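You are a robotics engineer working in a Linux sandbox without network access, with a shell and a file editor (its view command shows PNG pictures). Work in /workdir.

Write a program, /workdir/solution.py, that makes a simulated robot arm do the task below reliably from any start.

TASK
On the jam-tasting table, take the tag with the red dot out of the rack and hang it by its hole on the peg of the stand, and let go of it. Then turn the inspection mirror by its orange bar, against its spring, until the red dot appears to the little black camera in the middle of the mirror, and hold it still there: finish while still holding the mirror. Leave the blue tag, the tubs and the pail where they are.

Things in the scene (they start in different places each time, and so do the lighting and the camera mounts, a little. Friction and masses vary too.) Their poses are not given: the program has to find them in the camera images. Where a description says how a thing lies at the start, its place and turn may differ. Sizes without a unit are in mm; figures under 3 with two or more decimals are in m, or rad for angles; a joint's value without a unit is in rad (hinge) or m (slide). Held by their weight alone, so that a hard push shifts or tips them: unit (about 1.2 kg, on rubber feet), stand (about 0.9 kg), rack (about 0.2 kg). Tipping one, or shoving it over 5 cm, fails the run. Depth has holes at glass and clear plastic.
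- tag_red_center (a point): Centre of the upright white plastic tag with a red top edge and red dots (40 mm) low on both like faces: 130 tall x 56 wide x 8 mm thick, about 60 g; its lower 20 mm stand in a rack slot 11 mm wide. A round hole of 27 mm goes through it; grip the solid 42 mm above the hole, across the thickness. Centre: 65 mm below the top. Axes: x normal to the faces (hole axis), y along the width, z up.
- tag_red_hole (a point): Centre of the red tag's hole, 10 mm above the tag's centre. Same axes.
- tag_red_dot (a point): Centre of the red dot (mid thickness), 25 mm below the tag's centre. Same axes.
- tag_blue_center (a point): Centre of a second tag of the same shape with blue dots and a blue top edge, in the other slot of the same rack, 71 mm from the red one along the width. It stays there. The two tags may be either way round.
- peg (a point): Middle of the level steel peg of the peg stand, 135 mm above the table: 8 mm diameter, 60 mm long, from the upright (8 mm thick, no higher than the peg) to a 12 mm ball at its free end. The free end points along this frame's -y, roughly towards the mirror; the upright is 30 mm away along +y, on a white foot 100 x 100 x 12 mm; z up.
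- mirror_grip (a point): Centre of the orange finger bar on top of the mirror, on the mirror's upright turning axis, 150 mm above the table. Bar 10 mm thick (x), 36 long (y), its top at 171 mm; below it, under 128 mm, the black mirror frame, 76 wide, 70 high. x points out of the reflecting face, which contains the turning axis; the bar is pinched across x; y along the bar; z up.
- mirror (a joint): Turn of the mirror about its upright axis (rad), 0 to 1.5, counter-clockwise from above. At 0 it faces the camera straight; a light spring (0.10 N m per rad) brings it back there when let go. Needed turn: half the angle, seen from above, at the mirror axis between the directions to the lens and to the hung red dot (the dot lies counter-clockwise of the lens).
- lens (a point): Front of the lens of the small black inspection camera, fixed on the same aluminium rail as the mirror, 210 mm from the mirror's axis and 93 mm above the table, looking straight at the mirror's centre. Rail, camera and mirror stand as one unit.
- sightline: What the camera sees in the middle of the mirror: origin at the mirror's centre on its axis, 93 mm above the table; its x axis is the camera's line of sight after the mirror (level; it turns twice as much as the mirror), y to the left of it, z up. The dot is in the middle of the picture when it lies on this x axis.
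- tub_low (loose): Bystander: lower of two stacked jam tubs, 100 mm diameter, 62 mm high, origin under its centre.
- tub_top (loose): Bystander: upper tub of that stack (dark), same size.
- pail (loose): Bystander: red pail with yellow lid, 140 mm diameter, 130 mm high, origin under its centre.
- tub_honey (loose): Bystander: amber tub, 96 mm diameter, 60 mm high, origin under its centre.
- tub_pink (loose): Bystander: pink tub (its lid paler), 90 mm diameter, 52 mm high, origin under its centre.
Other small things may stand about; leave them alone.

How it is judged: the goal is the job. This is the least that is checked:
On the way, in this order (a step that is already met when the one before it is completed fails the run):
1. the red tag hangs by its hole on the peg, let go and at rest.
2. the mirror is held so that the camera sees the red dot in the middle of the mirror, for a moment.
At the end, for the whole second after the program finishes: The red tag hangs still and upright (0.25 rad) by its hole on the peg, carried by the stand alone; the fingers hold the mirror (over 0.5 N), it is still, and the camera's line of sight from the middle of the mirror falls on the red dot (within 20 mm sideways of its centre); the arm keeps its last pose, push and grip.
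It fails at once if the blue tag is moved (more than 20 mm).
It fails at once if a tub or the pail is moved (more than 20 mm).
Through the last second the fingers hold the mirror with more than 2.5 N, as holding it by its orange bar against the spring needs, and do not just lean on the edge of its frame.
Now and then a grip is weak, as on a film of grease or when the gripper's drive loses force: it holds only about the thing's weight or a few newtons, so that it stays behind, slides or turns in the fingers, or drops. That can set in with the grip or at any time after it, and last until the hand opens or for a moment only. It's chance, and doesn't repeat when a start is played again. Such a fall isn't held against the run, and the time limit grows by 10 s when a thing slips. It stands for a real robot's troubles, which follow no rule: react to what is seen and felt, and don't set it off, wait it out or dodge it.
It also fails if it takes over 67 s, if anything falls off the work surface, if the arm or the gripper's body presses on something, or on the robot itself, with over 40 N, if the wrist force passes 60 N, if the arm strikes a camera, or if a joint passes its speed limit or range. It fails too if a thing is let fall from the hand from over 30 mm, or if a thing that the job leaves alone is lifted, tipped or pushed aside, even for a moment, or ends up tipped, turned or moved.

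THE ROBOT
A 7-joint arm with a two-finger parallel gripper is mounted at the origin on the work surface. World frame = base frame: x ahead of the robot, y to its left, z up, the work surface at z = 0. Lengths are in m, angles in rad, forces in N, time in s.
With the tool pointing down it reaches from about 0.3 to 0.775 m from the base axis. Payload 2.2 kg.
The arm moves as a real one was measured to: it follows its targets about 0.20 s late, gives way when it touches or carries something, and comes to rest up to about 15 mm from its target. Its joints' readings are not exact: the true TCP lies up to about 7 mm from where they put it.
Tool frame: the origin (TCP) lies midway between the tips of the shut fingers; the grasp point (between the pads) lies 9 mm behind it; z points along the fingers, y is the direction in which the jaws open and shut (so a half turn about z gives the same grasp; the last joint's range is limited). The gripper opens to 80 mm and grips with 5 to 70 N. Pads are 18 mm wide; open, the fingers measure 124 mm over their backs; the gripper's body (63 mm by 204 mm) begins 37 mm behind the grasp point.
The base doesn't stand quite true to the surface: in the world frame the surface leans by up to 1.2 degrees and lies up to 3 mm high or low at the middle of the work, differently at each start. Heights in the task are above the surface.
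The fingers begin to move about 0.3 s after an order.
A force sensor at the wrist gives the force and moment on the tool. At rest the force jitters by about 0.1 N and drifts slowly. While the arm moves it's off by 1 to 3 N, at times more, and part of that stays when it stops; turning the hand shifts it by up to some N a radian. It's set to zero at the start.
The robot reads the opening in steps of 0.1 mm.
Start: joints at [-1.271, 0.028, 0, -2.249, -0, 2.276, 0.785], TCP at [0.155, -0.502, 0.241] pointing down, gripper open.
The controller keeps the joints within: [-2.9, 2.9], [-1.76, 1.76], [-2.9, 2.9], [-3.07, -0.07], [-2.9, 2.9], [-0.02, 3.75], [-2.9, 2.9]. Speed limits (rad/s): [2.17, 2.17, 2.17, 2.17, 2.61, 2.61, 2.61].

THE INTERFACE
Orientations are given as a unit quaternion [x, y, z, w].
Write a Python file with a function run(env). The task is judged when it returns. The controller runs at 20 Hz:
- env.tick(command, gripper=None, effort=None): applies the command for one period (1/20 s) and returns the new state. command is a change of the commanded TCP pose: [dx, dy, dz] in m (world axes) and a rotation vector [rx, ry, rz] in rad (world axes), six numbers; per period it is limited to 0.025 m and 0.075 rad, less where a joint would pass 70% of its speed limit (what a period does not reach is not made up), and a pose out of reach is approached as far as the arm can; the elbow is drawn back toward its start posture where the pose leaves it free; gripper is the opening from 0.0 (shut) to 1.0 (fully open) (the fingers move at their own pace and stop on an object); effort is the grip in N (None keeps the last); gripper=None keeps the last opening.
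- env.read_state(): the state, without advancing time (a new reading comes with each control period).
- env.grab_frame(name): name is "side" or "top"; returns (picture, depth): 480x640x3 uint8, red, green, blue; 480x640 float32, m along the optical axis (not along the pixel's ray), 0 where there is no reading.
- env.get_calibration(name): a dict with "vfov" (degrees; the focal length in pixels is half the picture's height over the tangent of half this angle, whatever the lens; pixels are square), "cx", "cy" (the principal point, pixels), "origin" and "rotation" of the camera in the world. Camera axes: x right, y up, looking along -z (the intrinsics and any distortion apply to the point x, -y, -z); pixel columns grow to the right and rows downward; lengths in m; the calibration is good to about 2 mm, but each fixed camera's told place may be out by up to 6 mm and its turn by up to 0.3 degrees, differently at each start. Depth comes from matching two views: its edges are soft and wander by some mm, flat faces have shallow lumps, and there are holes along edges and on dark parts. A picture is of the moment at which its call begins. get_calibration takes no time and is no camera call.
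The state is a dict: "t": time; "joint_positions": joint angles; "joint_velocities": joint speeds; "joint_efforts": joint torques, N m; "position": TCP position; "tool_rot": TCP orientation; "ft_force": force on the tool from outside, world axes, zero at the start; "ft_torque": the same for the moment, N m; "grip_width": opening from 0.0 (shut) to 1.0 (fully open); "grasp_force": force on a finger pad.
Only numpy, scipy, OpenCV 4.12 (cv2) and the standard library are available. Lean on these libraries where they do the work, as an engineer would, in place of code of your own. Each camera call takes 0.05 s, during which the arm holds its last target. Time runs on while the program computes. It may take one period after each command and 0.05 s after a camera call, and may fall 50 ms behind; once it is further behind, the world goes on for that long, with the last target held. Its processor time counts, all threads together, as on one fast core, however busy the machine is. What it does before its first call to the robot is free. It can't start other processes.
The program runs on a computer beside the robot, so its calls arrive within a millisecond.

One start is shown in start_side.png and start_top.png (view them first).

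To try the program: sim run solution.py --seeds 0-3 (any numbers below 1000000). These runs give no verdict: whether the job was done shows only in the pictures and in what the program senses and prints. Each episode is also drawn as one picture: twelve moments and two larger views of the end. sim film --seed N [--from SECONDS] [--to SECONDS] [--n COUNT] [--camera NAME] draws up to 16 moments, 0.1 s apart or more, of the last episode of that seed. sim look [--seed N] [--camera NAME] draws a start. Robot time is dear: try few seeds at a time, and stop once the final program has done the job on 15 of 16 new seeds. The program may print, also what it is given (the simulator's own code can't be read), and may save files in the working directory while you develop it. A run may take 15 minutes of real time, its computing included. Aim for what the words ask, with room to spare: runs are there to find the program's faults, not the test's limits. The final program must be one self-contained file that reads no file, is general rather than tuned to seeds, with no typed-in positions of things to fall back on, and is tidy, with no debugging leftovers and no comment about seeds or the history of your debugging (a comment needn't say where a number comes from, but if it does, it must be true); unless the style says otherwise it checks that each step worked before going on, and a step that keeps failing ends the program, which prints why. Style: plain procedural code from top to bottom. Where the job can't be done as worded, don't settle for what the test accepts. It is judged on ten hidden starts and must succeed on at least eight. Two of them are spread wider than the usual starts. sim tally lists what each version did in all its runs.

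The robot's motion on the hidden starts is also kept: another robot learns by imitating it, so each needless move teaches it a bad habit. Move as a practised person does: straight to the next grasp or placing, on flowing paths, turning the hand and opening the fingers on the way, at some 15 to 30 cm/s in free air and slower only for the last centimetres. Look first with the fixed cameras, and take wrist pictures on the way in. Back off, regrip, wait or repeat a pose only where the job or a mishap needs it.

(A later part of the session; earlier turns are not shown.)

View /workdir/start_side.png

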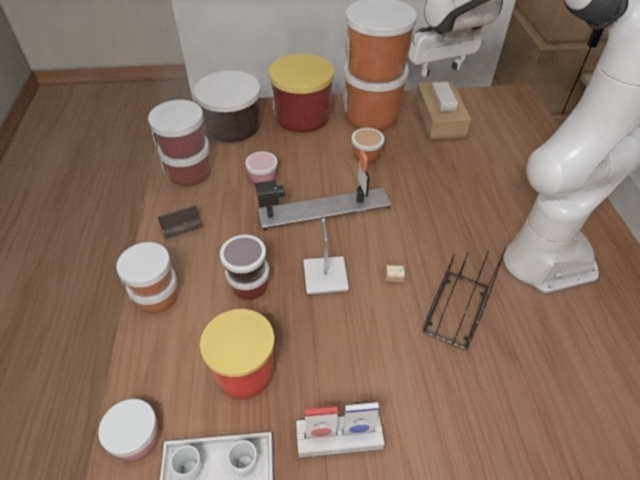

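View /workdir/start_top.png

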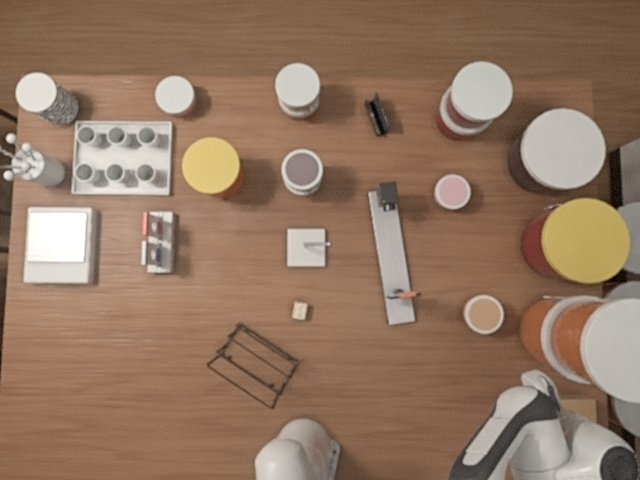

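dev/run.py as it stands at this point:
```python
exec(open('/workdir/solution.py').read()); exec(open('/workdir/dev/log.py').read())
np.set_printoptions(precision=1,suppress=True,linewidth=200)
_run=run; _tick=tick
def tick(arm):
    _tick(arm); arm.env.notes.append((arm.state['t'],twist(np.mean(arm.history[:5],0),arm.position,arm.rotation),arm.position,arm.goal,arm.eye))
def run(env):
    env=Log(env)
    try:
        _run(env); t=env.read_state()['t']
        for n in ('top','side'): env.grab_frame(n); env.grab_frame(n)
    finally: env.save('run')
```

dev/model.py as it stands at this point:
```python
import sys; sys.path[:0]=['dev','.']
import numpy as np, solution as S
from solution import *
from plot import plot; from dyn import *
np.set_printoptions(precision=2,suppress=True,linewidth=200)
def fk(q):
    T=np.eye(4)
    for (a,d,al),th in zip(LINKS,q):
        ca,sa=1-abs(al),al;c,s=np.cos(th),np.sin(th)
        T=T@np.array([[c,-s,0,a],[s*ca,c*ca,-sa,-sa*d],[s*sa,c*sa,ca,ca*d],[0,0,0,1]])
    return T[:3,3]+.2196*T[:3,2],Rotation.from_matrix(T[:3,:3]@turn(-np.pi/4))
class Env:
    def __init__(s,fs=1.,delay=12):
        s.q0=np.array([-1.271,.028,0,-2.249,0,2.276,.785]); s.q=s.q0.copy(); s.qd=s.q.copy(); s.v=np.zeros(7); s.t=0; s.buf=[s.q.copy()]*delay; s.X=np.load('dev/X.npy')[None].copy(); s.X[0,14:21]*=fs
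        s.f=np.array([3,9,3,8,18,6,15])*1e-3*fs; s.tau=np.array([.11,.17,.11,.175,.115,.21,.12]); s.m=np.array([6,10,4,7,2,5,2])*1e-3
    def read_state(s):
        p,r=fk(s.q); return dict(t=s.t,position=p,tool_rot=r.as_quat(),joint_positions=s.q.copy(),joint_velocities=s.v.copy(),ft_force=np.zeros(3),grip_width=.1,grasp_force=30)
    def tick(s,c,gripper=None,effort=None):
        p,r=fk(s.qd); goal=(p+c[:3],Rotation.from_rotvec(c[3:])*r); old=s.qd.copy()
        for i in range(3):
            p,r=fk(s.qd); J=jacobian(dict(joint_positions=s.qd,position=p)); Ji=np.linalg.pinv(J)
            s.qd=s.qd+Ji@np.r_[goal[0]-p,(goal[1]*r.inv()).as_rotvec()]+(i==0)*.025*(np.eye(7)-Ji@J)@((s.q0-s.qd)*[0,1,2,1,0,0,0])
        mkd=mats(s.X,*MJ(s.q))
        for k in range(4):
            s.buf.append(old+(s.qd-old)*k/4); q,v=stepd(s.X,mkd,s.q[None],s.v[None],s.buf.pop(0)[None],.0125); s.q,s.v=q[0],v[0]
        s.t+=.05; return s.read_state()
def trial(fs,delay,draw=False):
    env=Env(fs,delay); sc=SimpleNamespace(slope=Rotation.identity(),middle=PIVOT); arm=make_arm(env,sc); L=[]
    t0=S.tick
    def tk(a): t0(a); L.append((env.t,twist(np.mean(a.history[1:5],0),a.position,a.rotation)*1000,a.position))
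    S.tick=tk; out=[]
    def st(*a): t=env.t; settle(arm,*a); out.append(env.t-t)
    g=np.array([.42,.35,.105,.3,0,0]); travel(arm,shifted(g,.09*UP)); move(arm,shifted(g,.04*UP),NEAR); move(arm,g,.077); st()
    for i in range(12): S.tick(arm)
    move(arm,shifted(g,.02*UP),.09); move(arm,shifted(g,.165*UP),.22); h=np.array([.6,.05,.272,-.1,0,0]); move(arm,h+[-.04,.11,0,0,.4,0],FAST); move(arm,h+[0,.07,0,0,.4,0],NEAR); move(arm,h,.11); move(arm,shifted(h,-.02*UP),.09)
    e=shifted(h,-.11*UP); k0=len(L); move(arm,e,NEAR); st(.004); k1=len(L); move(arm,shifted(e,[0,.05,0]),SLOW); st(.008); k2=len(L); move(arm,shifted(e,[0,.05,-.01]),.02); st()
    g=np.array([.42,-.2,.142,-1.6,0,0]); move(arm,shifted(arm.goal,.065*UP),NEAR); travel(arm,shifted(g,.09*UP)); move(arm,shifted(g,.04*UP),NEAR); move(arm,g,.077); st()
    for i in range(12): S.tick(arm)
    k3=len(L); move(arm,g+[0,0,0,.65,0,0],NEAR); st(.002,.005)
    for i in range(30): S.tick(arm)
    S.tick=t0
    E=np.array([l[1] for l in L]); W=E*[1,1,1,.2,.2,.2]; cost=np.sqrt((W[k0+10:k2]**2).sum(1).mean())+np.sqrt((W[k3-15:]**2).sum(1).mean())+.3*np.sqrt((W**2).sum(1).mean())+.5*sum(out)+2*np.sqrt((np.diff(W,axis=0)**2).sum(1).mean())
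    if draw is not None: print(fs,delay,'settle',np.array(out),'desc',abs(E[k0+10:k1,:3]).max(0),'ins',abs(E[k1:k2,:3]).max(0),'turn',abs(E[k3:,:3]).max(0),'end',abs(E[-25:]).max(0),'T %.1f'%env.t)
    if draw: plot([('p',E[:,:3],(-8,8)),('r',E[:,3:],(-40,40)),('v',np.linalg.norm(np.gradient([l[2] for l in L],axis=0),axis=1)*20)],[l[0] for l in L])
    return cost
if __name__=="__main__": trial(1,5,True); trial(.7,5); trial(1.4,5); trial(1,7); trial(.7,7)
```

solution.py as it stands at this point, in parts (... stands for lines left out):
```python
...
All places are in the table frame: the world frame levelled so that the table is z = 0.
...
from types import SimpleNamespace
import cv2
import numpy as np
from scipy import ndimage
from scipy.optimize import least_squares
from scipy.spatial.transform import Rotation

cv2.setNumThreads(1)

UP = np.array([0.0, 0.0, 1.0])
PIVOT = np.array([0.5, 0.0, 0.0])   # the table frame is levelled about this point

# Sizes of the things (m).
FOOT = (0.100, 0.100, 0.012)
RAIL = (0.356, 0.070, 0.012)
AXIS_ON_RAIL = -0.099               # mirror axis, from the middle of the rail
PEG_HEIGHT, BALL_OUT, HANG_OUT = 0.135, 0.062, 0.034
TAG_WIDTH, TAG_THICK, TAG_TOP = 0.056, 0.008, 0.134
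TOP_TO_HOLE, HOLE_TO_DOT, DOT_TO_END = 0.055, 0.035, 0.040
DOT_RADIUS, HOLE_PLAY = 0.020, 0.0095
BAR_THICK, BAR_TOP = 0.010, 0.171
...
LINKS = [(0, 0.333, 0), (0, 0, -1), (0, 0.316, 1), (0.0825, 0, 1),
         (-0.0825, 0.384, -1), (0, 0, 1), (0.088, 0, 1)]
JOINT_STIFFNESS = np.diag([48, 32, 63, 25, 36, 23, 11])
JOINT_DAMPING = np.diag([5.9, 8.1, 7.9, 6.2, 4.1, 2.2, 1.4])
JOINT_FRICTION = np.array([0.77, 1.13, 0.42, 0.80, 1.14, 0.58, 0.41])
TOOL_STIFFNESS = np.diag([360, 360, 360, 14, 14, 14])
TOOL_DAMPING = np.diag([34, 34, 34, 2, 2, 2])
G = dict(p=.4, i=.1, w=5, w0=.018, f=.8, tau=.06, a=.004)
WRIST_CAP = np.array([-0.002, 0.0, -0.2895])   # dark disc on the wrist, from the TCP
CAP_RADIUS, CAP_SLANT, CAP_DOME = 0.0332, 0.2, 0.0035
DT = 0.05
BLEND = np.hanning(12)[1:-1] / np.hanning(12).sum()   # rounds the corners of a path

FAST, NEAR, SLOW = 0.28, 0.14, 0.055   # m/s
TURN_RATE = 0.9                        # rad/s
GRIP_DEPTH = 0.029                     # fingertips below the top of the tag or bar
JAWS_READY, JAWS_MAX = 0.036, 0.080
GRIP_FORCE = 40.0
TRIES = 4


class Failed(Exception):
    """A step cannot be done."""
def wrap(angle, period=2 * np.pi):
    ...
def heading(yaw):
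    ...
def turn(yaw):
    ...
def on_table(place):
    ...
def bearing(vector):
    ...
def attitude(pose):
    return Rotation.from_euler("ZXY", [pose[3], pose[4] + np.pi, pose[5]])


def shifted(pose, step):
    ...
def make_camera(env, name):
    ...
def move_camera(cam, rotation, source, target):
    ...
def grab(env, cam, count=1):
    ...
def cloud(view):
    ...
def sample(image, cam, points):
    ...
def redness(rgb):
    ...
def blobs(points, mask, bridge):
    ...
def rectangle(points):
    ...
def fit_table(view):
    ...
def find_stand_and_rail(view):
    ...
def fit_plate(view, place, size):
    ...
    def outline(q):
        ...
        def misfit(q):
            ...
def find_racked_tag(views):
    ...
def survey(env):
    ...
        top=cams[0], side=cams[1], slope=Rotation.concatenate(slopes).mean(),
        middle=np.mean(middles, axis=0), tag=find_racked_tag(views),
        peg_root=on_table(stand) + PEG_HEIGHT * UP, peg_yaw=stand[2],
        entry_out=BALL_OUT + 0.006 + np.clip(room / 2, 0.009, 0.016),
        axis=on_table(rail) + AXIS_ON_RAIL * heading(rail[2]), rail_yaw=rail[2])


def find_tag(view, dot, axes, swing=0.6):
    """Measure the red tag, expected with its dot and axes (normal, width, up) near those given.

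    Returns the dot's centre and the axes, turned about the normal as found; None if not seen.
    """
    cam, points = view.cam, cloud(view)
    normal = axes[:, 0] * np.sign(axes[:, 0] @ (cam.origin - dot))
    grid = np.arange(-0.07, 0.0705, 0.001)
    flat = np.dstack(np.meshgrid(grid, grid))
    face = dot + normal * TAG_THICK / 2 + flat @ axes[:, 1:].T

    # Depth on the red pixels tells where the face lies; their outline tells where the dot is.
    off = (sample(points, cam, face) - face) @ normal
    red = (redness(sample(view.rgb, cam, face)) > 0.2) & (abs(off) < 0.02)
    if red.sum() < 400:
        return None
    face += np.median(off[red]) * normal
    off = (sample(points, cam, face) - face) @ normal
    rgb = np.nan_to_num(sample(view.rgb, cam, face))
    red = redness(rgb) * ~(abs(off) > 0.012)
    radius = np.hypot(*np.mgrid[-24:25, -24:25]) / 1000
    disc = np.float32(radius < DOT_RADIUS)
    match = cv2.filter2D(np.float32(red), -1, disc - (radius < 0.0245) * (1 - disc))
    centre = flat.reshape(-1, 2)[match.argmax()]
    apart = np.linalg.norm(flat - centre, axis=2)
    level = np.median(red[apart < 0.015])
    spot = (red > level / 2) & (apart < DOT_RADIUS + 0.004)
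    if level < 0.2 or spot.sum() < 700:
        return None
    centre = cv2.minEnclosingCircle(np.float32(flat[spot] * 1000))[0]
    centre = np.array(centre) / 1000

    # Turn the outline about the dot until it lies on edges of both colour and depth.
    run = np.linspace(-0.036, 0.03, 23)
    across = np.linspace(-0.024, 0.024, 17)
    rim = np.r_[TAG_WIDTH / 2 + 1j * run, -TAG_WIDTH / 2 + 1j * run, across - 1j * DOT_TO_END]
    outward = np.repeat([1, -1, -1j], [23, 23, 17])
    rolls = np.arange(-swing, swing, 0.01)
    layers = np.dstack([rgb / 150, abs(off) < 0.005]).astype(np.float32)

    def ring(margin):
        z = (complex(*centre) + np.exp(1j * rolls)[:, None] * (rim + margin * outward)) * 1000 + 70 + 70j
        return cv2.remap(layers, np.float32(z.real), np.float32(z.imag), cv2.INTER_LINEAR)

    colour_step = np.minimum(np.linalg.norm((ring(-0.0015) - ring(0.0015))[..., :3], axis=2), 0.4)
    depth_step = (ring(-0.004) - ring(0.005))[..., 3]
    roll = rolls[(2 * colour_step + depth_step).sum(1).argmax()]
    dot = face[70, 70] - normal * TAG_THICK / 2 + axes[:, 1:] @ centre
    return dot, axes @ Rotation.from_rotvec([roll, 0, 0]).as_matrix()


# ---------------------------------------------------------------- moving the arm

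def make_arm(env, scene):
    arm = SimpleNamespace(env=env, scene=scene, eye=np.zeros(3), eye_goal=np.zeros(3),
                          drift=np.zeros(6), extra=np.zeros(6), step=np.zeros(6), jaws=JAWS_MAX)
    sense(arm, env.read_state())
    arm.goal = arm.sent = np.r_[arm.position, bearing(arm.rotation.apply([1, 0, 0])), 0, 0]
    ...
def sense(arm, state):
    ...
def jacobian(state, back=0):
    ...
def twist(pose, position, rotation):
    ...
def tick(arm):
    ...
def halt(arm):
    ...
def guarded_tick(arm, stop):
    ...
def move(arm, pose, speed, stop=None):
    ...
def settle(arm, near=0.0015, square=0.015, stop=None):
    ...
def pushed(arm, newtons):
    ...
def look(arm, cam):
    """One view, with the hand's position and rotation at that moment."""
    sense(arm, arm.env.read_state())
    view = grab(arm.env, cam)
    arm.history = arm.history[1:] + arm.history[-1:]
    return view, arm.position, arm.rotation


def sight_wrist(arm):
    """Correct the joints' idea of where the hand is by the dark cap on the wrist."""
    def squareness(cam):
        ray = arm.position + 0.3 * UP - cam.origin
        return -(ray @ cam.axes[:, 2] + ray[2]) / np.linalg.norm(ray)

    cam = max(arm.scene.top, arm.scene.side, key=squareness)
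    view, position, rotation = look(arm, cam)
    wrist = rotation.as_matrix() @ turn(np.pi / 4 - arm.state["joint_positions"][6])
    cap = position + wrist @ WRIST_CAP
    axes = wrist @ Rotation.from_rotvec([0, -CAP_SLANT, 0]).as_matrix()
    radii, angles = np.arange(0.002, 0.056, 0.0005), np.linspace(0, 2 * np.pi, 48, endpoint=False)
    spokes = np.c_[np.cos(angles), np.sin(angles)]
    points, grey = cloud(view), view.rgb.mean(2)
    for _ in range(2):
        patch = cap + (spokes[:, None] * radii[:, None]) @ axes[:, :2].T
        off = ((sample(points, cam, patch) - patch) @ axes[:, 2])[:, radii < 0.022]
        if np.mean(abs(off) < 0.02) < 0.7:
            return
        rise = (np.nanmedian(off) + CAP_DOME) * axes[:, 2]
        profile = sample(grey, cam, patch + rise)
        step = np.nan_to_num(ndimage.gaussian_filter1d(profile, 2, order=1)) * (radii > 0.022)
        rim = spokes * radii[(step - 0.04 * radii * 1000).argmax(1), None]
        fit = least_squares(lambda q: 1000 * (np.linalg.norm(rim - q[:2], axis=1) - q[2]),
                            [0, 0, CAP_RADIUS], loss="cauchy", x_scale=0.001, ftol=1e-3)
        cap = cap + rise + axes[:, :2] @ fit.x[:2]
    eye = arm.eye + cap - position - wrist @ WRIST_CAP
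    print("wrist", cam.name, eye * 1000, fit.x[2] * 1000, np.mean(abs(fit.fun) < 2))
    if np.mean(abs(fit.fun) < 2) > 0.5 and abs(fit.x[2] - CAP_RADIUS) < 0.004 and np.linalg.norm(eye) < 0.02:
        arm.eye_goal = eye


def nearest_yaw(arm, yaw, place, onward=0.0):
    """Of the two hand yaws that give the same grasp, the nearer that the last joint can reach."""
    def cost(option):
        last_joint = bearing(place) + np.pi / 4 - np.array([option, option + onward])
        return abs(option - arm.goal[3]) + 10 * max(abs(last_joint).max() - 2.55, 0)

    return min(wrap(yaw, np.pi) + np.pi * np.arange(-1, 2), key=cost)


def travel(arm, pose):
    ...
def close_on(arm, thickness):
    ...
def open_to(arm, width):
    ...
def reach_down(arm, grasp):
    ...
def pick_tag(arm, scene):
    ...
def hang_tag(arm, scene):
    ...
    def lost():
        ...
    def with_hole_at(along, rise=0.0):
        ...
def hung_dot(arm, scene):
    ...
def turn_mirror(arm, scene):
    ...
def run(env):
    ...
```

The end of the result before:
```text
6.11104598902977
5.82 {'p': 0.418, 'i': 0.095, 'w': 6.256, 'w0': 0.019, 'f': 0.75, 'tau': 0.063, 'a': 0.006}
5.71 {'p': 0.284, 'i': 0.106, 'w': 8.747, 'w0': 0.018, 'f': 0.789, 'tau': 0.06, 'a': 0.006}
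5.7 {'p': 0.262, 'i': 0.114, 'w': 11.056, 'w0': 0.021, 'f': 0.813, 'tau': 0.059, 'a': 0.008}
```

```bash
cd /workdir; python3 - <<'E'
s=open('solution.py').read()
s=s.replace('''G = dict(p=.4, i=.1, w=5, w0=.018, f=.8, tau=.06, a=.004)
''','''FLANGE = 0.112                                # where the tool's stiffness acts, behind the TCP
''')
s=s.replace('''UP = np.array([0.0, 0.0, 1.0])
''','''UP = np.array([0.0, 0.0, 1.0])
DOWNWARD = Rotation.from_rotvec([np.pi, 0, 0])
''')
s=s.replace('''    return Rotation.from_euler("ZXY", [pose[3], pose[4] + np.pi, pose[5]])
''','''    return Rotation.from_euler("ZXY", pose[3:]) * DOWNWARD


def angles_of(rotation):
    return (rotation * DOWNWARD.inv()).as_euler("ZXY")
''')
s=s.replace("TRIES = 4","CARRY_HEIGHT = 0.168                   # of the tag's lower end, clear of peg, tags and tubs\nTRIES = 4")
s=s.replace("JAWS_READY, JAWS_MAX = 0.036","JAWS_READY, JAWS_MAX = 0.040")

# find_tag with a longer outline
s=s.replace("def find_tag(view, dot, axes, swing=0.6):","def find_tag(view, dot, axes, swing=0.6, visible=0.03):")
s=s.replace("""    Returns the dot's centre and the axes, turned about the normal as found; None if not seen.
""","""    Its sides are in sight up to `visible` above the dot. Returns the dot's centre and the
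    axes, turned about the normal by at most `swing`; None if the dot is not there.
""")
s=s.replace("run = np.linspace(-0.036, 0.03, 23)","run = np.linspace(-0.036, visible, 23)")
s=s.replace("    grid = np.arange(-0.07, 0.0705, 0.001)\n","    span = round(1000 * visible) + 40\n    grid = np.arange(-span, span + 1) / 1000\n").replace("+ 70 + 70j","+ span * (1 + 1j)").replace("face[70, 70]","face[span, span]")

a=s.index('# ---------------------------------------------------------------- moving the arm'); b=s.index('def sight_wrist'); c=s.index('def nearest_yaw')
wrist=s[b:c].replace('''    def squareness(cam):
        ray = arm.position + 0.3 * UP - cam.origin
        return -(ray @ cam.axes[:, 2] + ray[2]) / np.linalg.norm(ray)
''','''    def squareness(cam):
        ray = arm.position + 0.3 * UP - cam.origin
        return -(ray @ cam.axes[:, 2] + ray[2]) / np.linalg.norm(ray)
''')
s=s[:a]+'''def find_fallen_tag(view):
    """Dot and axes of the red tag where it lies more or less flat, normal upward; or None."""
    points = cloud(view)
    low = (points[..., 2] > 0.002) & (points[..., 2] < 0.07)
    for blob in blobs(points, low & (redness(view.rgb) > 0.25), 1):
        _, length, width = rectangle(blob)
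        if not 0.028 < width < length < 0.05:
            continue
        dot, face = blob.mean(0), blob
        for _ in range(2):
            _, _, (along, _, normal) = np.linalg.svd(face - face.mean(0), full_matrices=False)
            normal = normal * np.sign(normal[2])
            axes = np.c_[normal, np.cross(along, normal), along]
            seen = find_tag(view, dot - normal * TAG_THICK / 2, axes, np.pi, 0.08)
            if seen is None:
                break
            dot, p = seen[0] + normal * TAG_THICK / 2, (points[low] - seen[0]) @ seen[1]
            solid = (abs(p[:, 1]) < 0.021) & (abs(p[:, 2] - 0.025) < 0.057) & (abs(p[:, 0]) < 0.02)
            face = points[low][solid & (np.hypot(p[:, 1], p[:, 2] - HOLE_TO_DOT) > 0.02)]
            if len(face) < 100:
                break
        else:
            return seen
    return None


# ---------------------------------------------------------------- moving the arm

def make_arm(env, scene):
    """The arm's state. `eye` corrects its readings; `held` marks the axes under feedback."""
    arm = SimpleNamespace(env=env, scene=scene, eye=np.zeros(3), eye_goal=np.zeros(3),
                          drift=np.zeros(6), extra=np.zeros(6), step=np.zeros(6),
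                          held=np.ones(6), jaws=JAWS_MAX)
    sense(arm, env.read_state())
    restart_path(arm, np.r_[arm.position, angles_of(arm.rotation)])
    return arm


def restart_path(arm, pose):
    arm.goal, arm.goals, arm.sent = pose, [pose] * len(BLEND), [pose] * 5


def sense(arm, state):
    """Take in a state; the pose is put in the table frame and corrected by the cameras."""
    level = arm.scene.slope.inv()
    arm.state = state
    arm.position = level.apply(state["position"] - arm.scene.middle) + PIVOT + arm.eye
    arm.rotation = level * Rotation.from_quat(state["tool_rot"])
    arm.force = np.array(state["ft_force"])
    arm.width = state["grip_width"] * JAWS_MAX


def jacobian(state, behind_tcp=0.0):
    link, axes, origins = np.eye(4), [], []
    for (a, d, quarters), q in zip(LINKS, state["joint_positions"]):
        ca, sa, c, s = 1 - abs(quarters), quarters, np.cos(q), np.sin(q)
        link = link @ [[c, -s, 0, a], [s * ca, c * ca, -sa, -sa * d],
                       [s * sa, c * sa, ca, ca * d], [0, 0, 0, 1]]
        axes.append(link[:3, 2])
        origins.append(link[:3, 3])
    point = state["position"] - behind_tcp * axes[-1]
    return np.c_[np.cross(axes, point - np.array(origins)), axes].T


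def twist(pose, position, rotation):
    """Shift and rotation vector that lead from a position and rotation to the pose."""
    return np.r_[pose[:3] - position, (attitude(pose) * rotation.inv()).as_rotvec()]


def servo_lead(state, velocity, error):
    """How far the target must run ahead of the hand to overcome the joints' friction and drag."""
    jac, flange = jacobian(state), jacobian(state, FLANGE)
    inverse = np.linalg.pinv(jac)
    speeds = inverse @ velocity + (np.eye(7) - inverse @ jac) @ state["joint_velocities"]
    torque = 0.8 * JOINT_FRICTION * np.tanh((speeds + 8 * inverse @ error) / 0.02)
    torque += (JOINT_DAMPING + flange.T @ TOOL_DAMPING @ flange) @ speeds
    return jac @ np.linalg.solve(JOINT_STIFFNESS + flange.T @ TOOL_STIFFNESS @ flange, torque)


def tick(arm):
    """One period: follow the smoothed goal, some two and a half periods behind."""
    arm.goals = arm.goals[1:] + [arm.goal]
    pose, last = BLEND @ arm.goals, arm.sent[-1]
    step = twist(pose, last[:3], attitude(last))
    error = arm.held * twist(np.mean(arm.sent[:4], axis=0), arm.position, arm.rotation)
    calm = 1 / (1 + (np.linalg.norm(step * [1, 1, 1, 0.3, 0.3, 0.3]) / DT / 0.1) ** 2)
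    arm.drift = np.clip(arm.drift + 0.1 * calm * error, -0.06, 0.06)
    extra = arm.drift + 0.25 * error + servo_lead(arm.state, step / DT, error) - 0.06 * step / DT
    extra[:3] += 0.007 * (step - arm.step)[:3] / DT ** 2
    extra = arm.extra + np.clip(extra - arm.extra, -0.01, 0.01)
    eye_step = 0.25 * (arm.eye_goal - arm.eye)
    command = step + extra - arm.extra - np.r_[eye_step, 0, 0, 0]
    arm.sent, arm.step, arm.extra = arm.sent[1:] + [pose], step, extra
    arm.eye = arm.eye + eye_step
    command = arm.scene.slope.apply(command.reshape(2, 3)).ravel()
    sense(arm, arm.env.tick(command, gripper=arm.jaws / JAWS_MAX, effort=GRIP_FORCE))


def halt(arm):
    """Drop the rest of the path and stay where the hand is."""
    here = np.r_[arm.position, np.mean(arm.sent[:4], axis=0)[3:]]
    arm.extra = arm.extra + twist(arm.sent[-1], here[:3], attitude(here))
    arm.step = np.zeros(6)
    restart_path(arm, here)


def move(arm, pose, speed, stop=None):
    """Lead the goal straight to the pose; the next move blends in. False if stopped."""
    start, change = arm.goal, pose - arm.goal
    seconds = max(np.linalg.norm(change[:3]) / speed, np.linalg.norm(change[3:]) / TURN_RATE)
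    for share in np.linspace(0, 1, max(round(seconds / DT), 1) + 1)[1:]:
        arm.goal = start + share * change
        tick(arm)
        if stop and stop():
            return False
    return True


def settle(arm, near=0.002, square=0.02, stop=None):
    """Wait until the hand has arrived, for two seconds at most. False if stopped."""
    for _ in range(40):
        error = arm.held * twist(arm.goal, arm.position, arm.rotation)
        if np.linalg.norm(error[:3]) < near and np.linalg.norm(error[3:]) < square:
            break
        tick(arm)
        if stop and stop():
            return False
    return True


def feel_to(arm, pose, speed, newtons, near=0.002, along=None):
    """Move to the pose, but halt if the wrist force changes by that much. False if halted."""
    before = arm.force

    def touched():
        change = arm.force - before
        return (np.linalg.norm(change) if along is None else change @ along) > newtons

    if move(arm, pose, speed, touched) and settle(arm, near, stop=touched):
        return True
    halt(arm)
    return False


def look(arm, cam):
    """One view, with the hand's position and rotation at that moment."""
    sense(arm, arm.env.read_state())
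    view = grab(arm.env, cam)
    arm.sent = arm.sent[1:] + arm.sent[-1:]
    return view, arm.position, arm.rotation


'''+wrist+'''def nearest_yaw(arm, yaw, place, onward=0.0, period=np.pi):
    """Of the hand yaws that give the same grasp, the nearest that the last joint can reach."""
    def cost(option):
        last_joint = bearing(place) + np.pi / 4 - np.array([option, option + onward])
        return abs(option - arm.goal[3]) + 20 * max(abs(last_joint).max() - 2.55, 0)

    return min(wrap(yaw, period) + period * np.arange(-1, 2), key=cost)


def travel(arm, pose):
    """Cross the table to the pose, bowing out around the robot's base."""
    start = arm.goal
    middle = on_table(start + pose) / 2
    short = min(0.40, np.hypot(*start[:2]), np.hypot(*pose[:2])) - np.linalg.norm(middle)
    bow = heading(bearing(middle)) * max(short, 0)
    for share in (0.25, 0.5, 0.75, 1.0) if short > 0 else (1.0,):
        move(arm, shifted(start + share * (pose - start), bow * 4 * share * (1 - share)), FAST)


def rise_to(arm, height, speed=NEAR, stop=None):
    return move(arm, shifted(arm.goal, max(height - arm.goal[2], 0) * UP), speed, stop)


def gripping(arm, thickness):
    return abs(arm.width - thickness) < 0.0015 and arm.state["grasp_force"] > GRIP_FORCE / 2


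def close_on(arm, thickness):
    """Shut the fingers; True if they have a firm hold on something of that thickness."""
    arm.jaws = 0.0
    for _ in range(24):
        tick(arm)
        if gripping(arm, thickness):
            return True
    return False


def open_to(arm, width):
    """Open the fingers, and return once they are well clear of what they held."""
    clear = min(arm.width + 0.012, width - 0.002)
    arm.jaws = width
    for _ in range(30):
        tick(arm)
        if arm.width > clear:
            break


def reach_down(arm, grasp):
    """Bring the open fingers down astride an upright edge. False if they hit something."""
    arm.jaws = JAWS_READY
    if np.linalg.norm((grasp - arm.goal)[:2]) > 0.02:
        travel(arm, shifted(grasp, (GRIP_DEPTH + 0.06) * UP))
    move(arm, shifted(grasp, (GRIP_DEPTH + 0.01) * UP), NEAR)
    sight_wrist(arm)
    return feel_to(arm, grasp, 1.4 * SLOW, 7.0)


# ---------------------------------------------------------------- the tag

def make_grip(arm, hole, axes):
    """How the tag sits in the hand: its hole and axes in the tool frame, and the jaws' width."""
    inward = arm.rotation.inv()
    return SimpleNamespace(hole=inward.apply(hole - arm.position), axes=inward.as_matrix() @ axes,
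                           width=arm.width, by_faces=arm.width < TAG_WIDTH / 2)


def pick_from_rack(arm, place):
    """Grip the standing tag and lift it clear of the rack. Returns the grip, or None."""
    top = on_table(place) + TAG_TOP * UP
    grasp = np.r_[top - GRIP_DEPTH * UP, nearest_yaw(arm, place[2], top), 0, 0]
    for _ in range(TRIES):
        if not reach_down(arm, grasp):
            return None
        if not close_on(arm, TAG_THICK):
            print("No firm hold on the tag; gripping again.")
            open_to(arm, JAWS_READY)
            if not close_on(arm, TAG_THICK):
                return None
        grip = make_grip(arm, arm.position + (GRIP_DEPTH - TOP_TO_HOLE) * UP, turn(grasp[3] + np.pi / 2))
        rise_to(arm, grasp[2] + 0.02, 1.6 * SLOW)
        if rise_to(arm, CARRY_HEIGHT + grasp[2], 0.8 * FAST, lambda: dropped(arm, grip)):
            return grip
        if arm.position[2] > TAG_TOP + 0.02:
            return None
        print("The tag stayed in its slot; gripping again.")
        open_to(arm, JAWS_READY)
    return None


def pick_from_table(arm, dot, axes, obstacles):
    """Grip a fallen tag by its sides, the hand leaning over its top end, and lift it."""
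    normal, _, along = axes.T
    options = []
    for lean in (0.6, 0.45, 0.3):
        for above_dot in (0.070, 0.078, 0.062):
            fingers = -np.cos(lean) * normal - np.sin(lean) * along
            tool = np.c_[np.cross(axes[:, 1], fingers), axes[:, 1], fingers]
            tip = dot + above_dot * along + 0.002 * normal
            p = (obstacles - tip) @ tool
            column = (obstacles - tip) @ axes
            in_fingers = (abs(column[:, 1]) > 0.034) & (abs(p) < [0.016, 0.066, 0.05]).all(1)
            body = (abs(p[:, 1]) < 0.108) & (p[:, 2] < -0.04) & (p[:, 0] * np.sign(tool[2, 0]) > -0.035)
            in_body = body & (column[:, 2] > 0.0) & (column[:, 2] < 0.13)
            options.append((np.sum(in_fingers | in_body), len(options), tip, tool))
    crowd, _, tip, tool = min(options, key=lambda option: (option[0] > 10, option[1]))
    if normal[2] < 0.8 or crowd > 10:
        raise Failed("the fallen tag lies where the hand cannot get at it")
    grasps = [np.r_[tip, angles_of(Rotation.from_matrix(tool * [flip, flip, 1]))] for flip in (1, -1)]
    yaw = nearest_yaw(arm, grasps[0][3], tip)
    grasp = min(grasps, key=lambda pose: abs(wrap(pose[3] - yaw)))
    grasp[3] = yaw
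    arm.jaws = JAWS_MAX
    travel(arm, np.r_[tip[:2], 0.2, grasp[3:]])
    move(arm, shifted(grasp, 0.03 * UP), NEAR)
    if not feel_to(arm, shifted(grasp, -0.004 * UP), 0.6 * SLOW, 3.0, along=UP):
        move(arm, shifted(arm.goal, 0.001 * UP), SLOW)
    if not close_on(arm, TAG_WIDTH):
        return None
    grip = make_grip(arm, dot + HOLE_TO_DOT * along, axes)
    rise_to(arm, arm.goal[2] + 0.02, 1.6 * SLOW)
    return grip if rise_to(arm, CARRY_HEIGHT + 0.1, 0.8 * FAST, lambda: dropped(arm, grip)) else None


def dropped(arm, grip):
    return arm.width < grip.width - 0.004


def hanging_pose(arm, grip, out, rise=0.0):
    """The hand pose that holds the tag upright, its hole `out` along the peg and `rise` above."""
    scene = arm.scene
    hole = scene.peg_root + out * heading(scene.peg_yaw) + rise * UP
    options = []
    for facing in (scene.peg_yaw, scene.peg_yaw + np.pi):
        rotation = Rotation.from_matrix(turn(facing) @ grip.axes.T)
        angles = angles_of(rotation)
        angles[0] = nearest_yaw(arm, angles[0], hole, period=2 * np.pi)
        over_stand = rotation.apply(UP) @ heading(scene.peg_yaw) > 0.3
        options.append((abs(angles[0] - arm.goal[3]) + 10 * over_stand,
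                        np.r_[hole - rotation.apply(grip.hole), angles]))
    return min(options, key=lambda option: option[0])[1]


def carry_to_peg(arm, grip):
    """Carry the tag over the stand and measure on the way how it sits in the hand."""
    scene, out = arm.scene, heading(arm.scene.peg_yaw)
    shown = hanging_pose(arm, grip, scene.entry_out, CARRY_RISE)
    if grip.by_faces:
        # The hand's body would hide the dot, so the tag trails behind, tipped to the camera.
        shown = shifted(shown, -0.06 * out)
        sight = scene.side.origin - shown[:3] + 0.06 * UP
        tip = np.arctan2(sight[2], -sight @ out) - 0.6
        shown[4] += tip * np.sign(heading(shown[3] + np.pi / 2) @ -out)
    way = on_table(shown - arm.goal)
    slow_part = way * min(0.05 / np.linalg.norm(way), 0.5)
    for pose, speed in ((shifted(shown, -slow_part), FAST), (shown, NEAR)):
        if not move(arm, pose, speed, lambda: dropped(arm, grip)):
            return False
    for _ in range(TRIES):
        view, position, rotation = look(arm, scene.side)
        axes = rotation.as_matrix() @ grip.axes
        seen = find_tag(view, position + rotation.apply(grip.hole) - HOLE_TO_DOT * axes[:, 2], axes)
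        if seen:
            dot, axes = seen
            measured = make_grip(arm, dot + HOLE_TO_DOT * axes[:, 2], axes)
            print("hole", measured.hole * 1000, "roll", measured.axes[:, 2] * 1000)
            grip.hole, grip.axes = measured.hole, measured.axes
            return True
        settle(arm)
        if dropped(arm, grip):
            return False
    raise Failed("the tag in the hand cannot be made out")


def hang_tag(arm, grip):
    """Thread the tag on the peg and let go. False if it has left the fingers before that."""
    entry = arm.scene.entry_out
    for _ in range(TRIES):
        if not carry_to_peg(arm, grip):
            return False
        move(arm, hanging_pose(arm, grip, entry, CARRY_RISE), 0.8 * NEAR)
        move(arm, hanging_pose(arm, grip, entry, CARRY_RISE - 0.02), 0.7 * NEAR)
        if dropped(arm, grip):
            return False
        if feel_to(arm, hanging_pose(arm, grip, entry), NEAR, 4.5, near=0.004):
            threaded = feel_to(arm, hanging_pose(arm, grip, HANG_OUT), SLOW, 2.5, near=0.008)
            print("threaded", threaded, (arm.position - arm.goal[:3]) * 1000)
            # Lower until the peg is felt to take the weight.
            below = hanging_pose(arm, grip, HANG_OUT, -HOLE_PLAY - 0.006)
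            if threaded and not feel_to(arm, below, 0.02, 1.2, along=UP):
                print("landed", (arm.position - hanging_pose(arm, grip, HANG_OUT)[:3]) * 1000)
                open_to(arm, JAWS_READY if grip.by_faces else JAWS_MAX)
                return True
            if dropped(arm, grip):
                return False
            move(arm, np.r_[hanging_pose(arm, grip, entry)[:2], arm.goal[2:]], SLOW)
            settle(arm, 0.004)
        print("The hole missed the peg; looking again.")
        rise_to(arm, hanging_pose(arm, grip, entry, CARRY_RISE)[2])
    raise Failed("the tag will not go on the peg")


def hung_dot(arm):
    """Where the dot of the hanging tag is, or None if the tag does not hang on the peg."""
    scene = arm.scene
    axes = turn(scene.peg_yaw)
    view = look(arm, scene.side)[0]
    for out in (HANG_OUT, HANG_OUT + 0.02, HANG_OUT - 0.02):
        dot = scene.peg_root + out * axes[:, 0] - (HOLE_PLAY + HOLE_TO_DOT) * UP
        seen = find_tag(view, dot, axes, swing=0.01)
        print("hung", arm.state["t"], seen and (seen[0] - dot) @ axes * 1000)
        if seen and (abs((seen[0] - dot) @ axes) < [0.02, 0.015, 0.01]).all():
            return seen[0]
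    return None


def pick_up_again(arm):
    """After a mishap, find the tag and pick it up. Returns the grip, or None."""
    views = [grab(arm.env, cam, 3) for cam in (arm.scene.top, arm.scene.side)]
    place = find_racked_tag(views)
    if place is not None:
        return pick_from_rack(arm, place)
    seen = find_fallen_tag(views[0]) or find_fallen_tag(views[1])
    if seen is None:
        raise Failed("the red tag is lost from sight")
    points = cloud(views[0]).reshape(-1, 3)
    standing = ((points - seen[0]) @ seen[1][:, 0] > 0.012) & (points[:, 2] < 0.2)
    return pick_from_table(arm, *seen, points[standing])


# ---------------------------------------------------------------- the mirror

def bar_grasp(arm, dot):
    """The hand pose astride the mirror's bar, and the turn that shows the dot to the lens."""
    scene = arm.scene
    needed = wrap(bearing(dot - scene.axis) - scene.rail_yaw) / 2
    place = scene.axis + (BAR_TOP - GRIP_DEPTH) * UP
    return np.r_[place, nearest_yaw(arm, scene.rail_yaw + np.pi / 2, place, needed), 0, 0], needed


def resting_dot(arm, dot):
    """Watch the hanging tag until it does not swing; returns where its dot is."""
    sideways = turn(arm.scene.peg_yaw)[:, 1]
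    for _ in range(40):
        before, dot = dot, hung_dot(arm)
        if dot is None:
            raise Failed("the tag no longer hangs on the peg")
        if abs((dot - before) @ sideways) < 0.0012:
            return dot
        for _ in range(4):
            tick(arm)
    raise Failed("the tag keeps swinging")


def aim_mirror(arm, dot):
    """Grip the bar, turn the mirror to the dot and make sure that it is held there."""
    grasp, _ = bar_grasp(arm, dot)
    for _ in range(TRIES):
        if not reach_down(arm, grasp):
            print("The fingers hit the mirror; trying again.")
            continue
        # Once on the bar the hand only turns, and gives way to the mirror's axis otherwise.
        arm.held = np.array([0, 0, 0, 0, 0, 1.0])
        if close_on(arm, BAR_THICK):
            dot = resting_dot(arm, dot)
            aimed = grasp + [0, 0, 0, bar_grasp(arm, dot)[1], 0, 0]
            move(arm, aimed, NEAR)
            for _ in range(3):
                settle(arm, square=0.004)
                for _ in range(3):
                    tick(arm)
            error = twist(aimed, arm.position, arm.rotation)
            print("end", error * 1000, arm.width * 1000, arm.state["grasp_force"], arm.force, aimed[3] - grasp[3])
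            if gripping(arm, BAR_THICK) and arm.width < BAR_THICK + 0.0002 and abs(error[5]) < 0.008:
                return
            move(arm, grasp, NEAR)
            settle(arm)
        print("No firm hold on the mirror; gripping again.")
        open_to(arm, JAWS_READY)
        arm.held = np.ones(6)
    raise Failed("the mirror cannot be held on the dot")


# ---------------------------------------------------------------- the job

def run(env):
    try:
        scene = survey(env)
        if scene.tag is None:
            raise Failed("the red tag is not to be seen in the rack")
        arm = make_arm(env, scene)
        for attempt in range(TRIES):
            grip = pick_up_again(arm) if attempt else pick_from_rack(arm, scene.tag)
            if not (grip and hang_tag(arm, grip)):
                print("The tag is not in the hand; looking for it.")
                open_to(arm, max(arm.jaws, JAWS_MAX if arm.width > JAWS_READY else JAWS_READY))

            # Above the mirror the arm is also out of the cameras' way to rack and stand.
            rise_to(arm, max(arm.goal[2] + 0.05, 0.21))
            above = shifted(bar_grasp(arm, scene.peg_root)[0], (GRIP_DEPTH + 0.06) * UP)
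            travel(arm, above)
            dot = hung_dot(arm)
            if dot is None:
                settle(arm, 0.005)
                dot = hung_dot(arm)
            if dot is not None:
                break
        else:
            raise Failed("the tag could not be hung")
        aim_mirror(arm, dot)
        print("The tag hangs on the peg and the mirror is held on its dot.")
    except Failed as why:
        print("Gave up:", why)
'''
s=s.replace("TRIES = 4","CARRY_RISE = CARRY_HEIGHT + HOLE_TO_DOT + DOT_TO_END - PEG_HEIGHT   # of its hole over the peg\nTRIES = 4")
s=s.replace("[-0.002, 0.0, -0.2895]","[0.002, 0.0, -0.2895]")
open('solution.py','w').write(s)
E
sed -i 's/arm.history\[:5\]/arm.sent[:4]/' dev/run.py; sed -i 's/a.history\[1:5\]/a.sent[:4]/' dev/model.py; python3 dev/model.py
sim run dev/run.py --seeds 0-1;  sim run dev/run.py --seeds 3-4
```

```text
1 5 settle [0.4  0.4  0.25 0.3  0.4  0.5 ] desc [0.37 0.68 0.75] ins [0.99 0.81 0.99] turn [0.63 0.78 0.54] end [0.47 0.61 0.29 2.67 0.49 2.97] T 17.8
0.7 5 settle [0.4  0.4  0.25 0.25 0.4  0.45] desc [0.34 0.92 1.24] ins [0.55 0.74 1.45] turn [0.7  0.7  0.48] end [0.68 0.7  0.22 0.47 0.78 4.33] T 17.7
1.4 5 settle [0.45 0.4  0.25 0.3  0.5  0.5 ] desc [1.47 2.27 2.34] ins [2.29 1.91 0.64] turn [0.52 0.71 0.59] end [0.43 0.53 0.29 2.4  0.79 2.79] T 17.9
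1 7 settle [0.4  0.4  0.25 0.35 0.4  0.45] desc [0.86 1.17 3.76] ins [0.68 1.74 2.04] turn [0.81 0.91 0.99] end [0.81 0.91 0.51 2.95 0.77 8.29] T 17.8
0.7 7 settle [0.4  0.4  0.25 0.25 0.4  0.45] desc [0.99 2.17 2.07] ins [0.58 1.61 2.82] turn [0.62 0.89 0.19] end [0.62 0.89 0.19 1.35 0.53 4.85] T 17.7
seed 0: ran (21.2 s)
  peaks (forces smoothed over 0.04 s; joint_speed as a share of its limit): {'wrist_N': 7.74, 'joint_speed': 0.51}
  printed:
    wrist side [ 2.  -2.1  2. ] 33.92736284982827 0.8125
    hole [-1.8 -3.5 24.2] roll [ -59.7    1.9 -998.2]
    threaded True [ 0.3 -6.   0. ]
    landed [  0.1  -0.5 -10.1]
    hung 14.3 [ 0.7 -0.7  0.4]
    wrist top [-0.9  2.1 -1.9] 33.00407065795053 0.9583333333333334
    hung 16.3 [-0.   1.5  1. ]
    hung 16.55 [ 1.1 -0.7 -0.6]
    hung 16.8 [0.  1.5 1. ]
    hung 17.05 [ 0.7 -0.7  0.4]
    hung 17.3 [ 0.5 -0.4  0.4]
    end [  2.1   0.4   0.7 -11.6 -11.    2.4] 9.691428571428572 40.04637837409973 [ -5.3 -13.    1.9] 0.8643507341529033
    The tag hangs on the peg and the mirror is held on its dot.
    /workdir/logs/run_423074.pkl
seed 1: ran (19.55 s)
  peaks (forces smoothed over 0.04 s; joint_speed as a share of its limit): {'wrist_N': 6.06, 'joint_speed': 0.34}
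  printed:
    wrist top [-2.5 -0.9 -0.1] 32.980413753309186 0.9791666666666666
    hole [-2.7 -6.7 24.3] roll [ -10.5    2.6 -999.9]
    threaded True [-0.6 -6.  -0.4]
    landed [ -0.1   0.1 -10. ]
    hung 14.1 [-0.8 -0.   4. ]
    wrist top [-2.8  4.4 -2.4] 33.01043451851578 1.0
    hung 16.1 [-1.1  0.   4.6]
    end [ 1.8  1.5 -0.2 -9.6  3.7  2.8] 9.691428571428572 40.358431935310364 [-3.   3.   3.9] 0.5221727939033411
    The tag hangs on the peg and the mirror is held on its dot.
    /workdir/logs/run_426128.pkl
seed 0 drawn, picture: /workdir/pics/film_13_0.png
seed 1 drawn, picture: /workdir/pics/film_13_1.png
2 run
seed 3: ran (18.85 s, 0.05 s of it while the program computed)
  peaks (forces smoothed over 0.04 s; joint_speed as a share of its limit): {'wrist_N': 5.9, 'joint_speed': 0.36}
  printed:
    wrist top [-1.5 -2.5  3.2] 32.876501257238694 0.9583333333333334
    hole [-0.9 -5.7 21.1] roll [ -31.1    2.6 -999.5]
    threaded True [-1.4 -5.8  0.4]
    landed [-0.5 -0.5 -9.6]
    hung 13.7 [-0.3 -2.6  4.6]
    wrist top [-2.5  1.   3.9] 33.24844480468512 1.0
    hung 15.7 [-0.5 -2.5  4.8]
    end [ 0.3  1.5 -0.3 10.1 -7.6  0.5] 9.691428571428572 39.77032721042633 [-4.1  1.9  3.1] 0.4030952339184979
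    The tag hangs on the peg and the mirror is held on its dot.
    /workdir/logs/run_404390.pkl
seed 4: ran (19.2 s)
  peaks (forces smoothed over 0.04 s; joint_speed as a share of its limit): {'wrist_N': 6.48, 'joint_speed': 0.41}
  printed:
    wrist top [-2.6 -3.  -4.2] 33.030866057734215 1.0
    hole [-0.4 -5.3 23.1] roll [   -0.4     2.6 -1000. ]
    threaded True [-1.7 -6.2 -0. ]
    landed [-0.1 -0.2 -9.6]
    hung 13.5 [1.4 1.3 3.3]
    wrist top [-4.1 -0.6 -3.9] 33.1129883195634 1.0
    hung 15.5 [0.4 1.9 4.2]
    end [ 1.6  1.9 -0.7 -6.6  1.3  2.9] 9.691428571428572 40.16162931919098 [-0.5  5.5  3.4] 1.028463353380345
    The tag hangs on the peg and the mirror is held on its dot.
    /workdir/logs/run_421143.pkl
seed 3 drawn, picture: /workdir/pics/film_15_3.png
seed 4 drawn, picture: /workdir/pics/film_15_4.png
2 run
```

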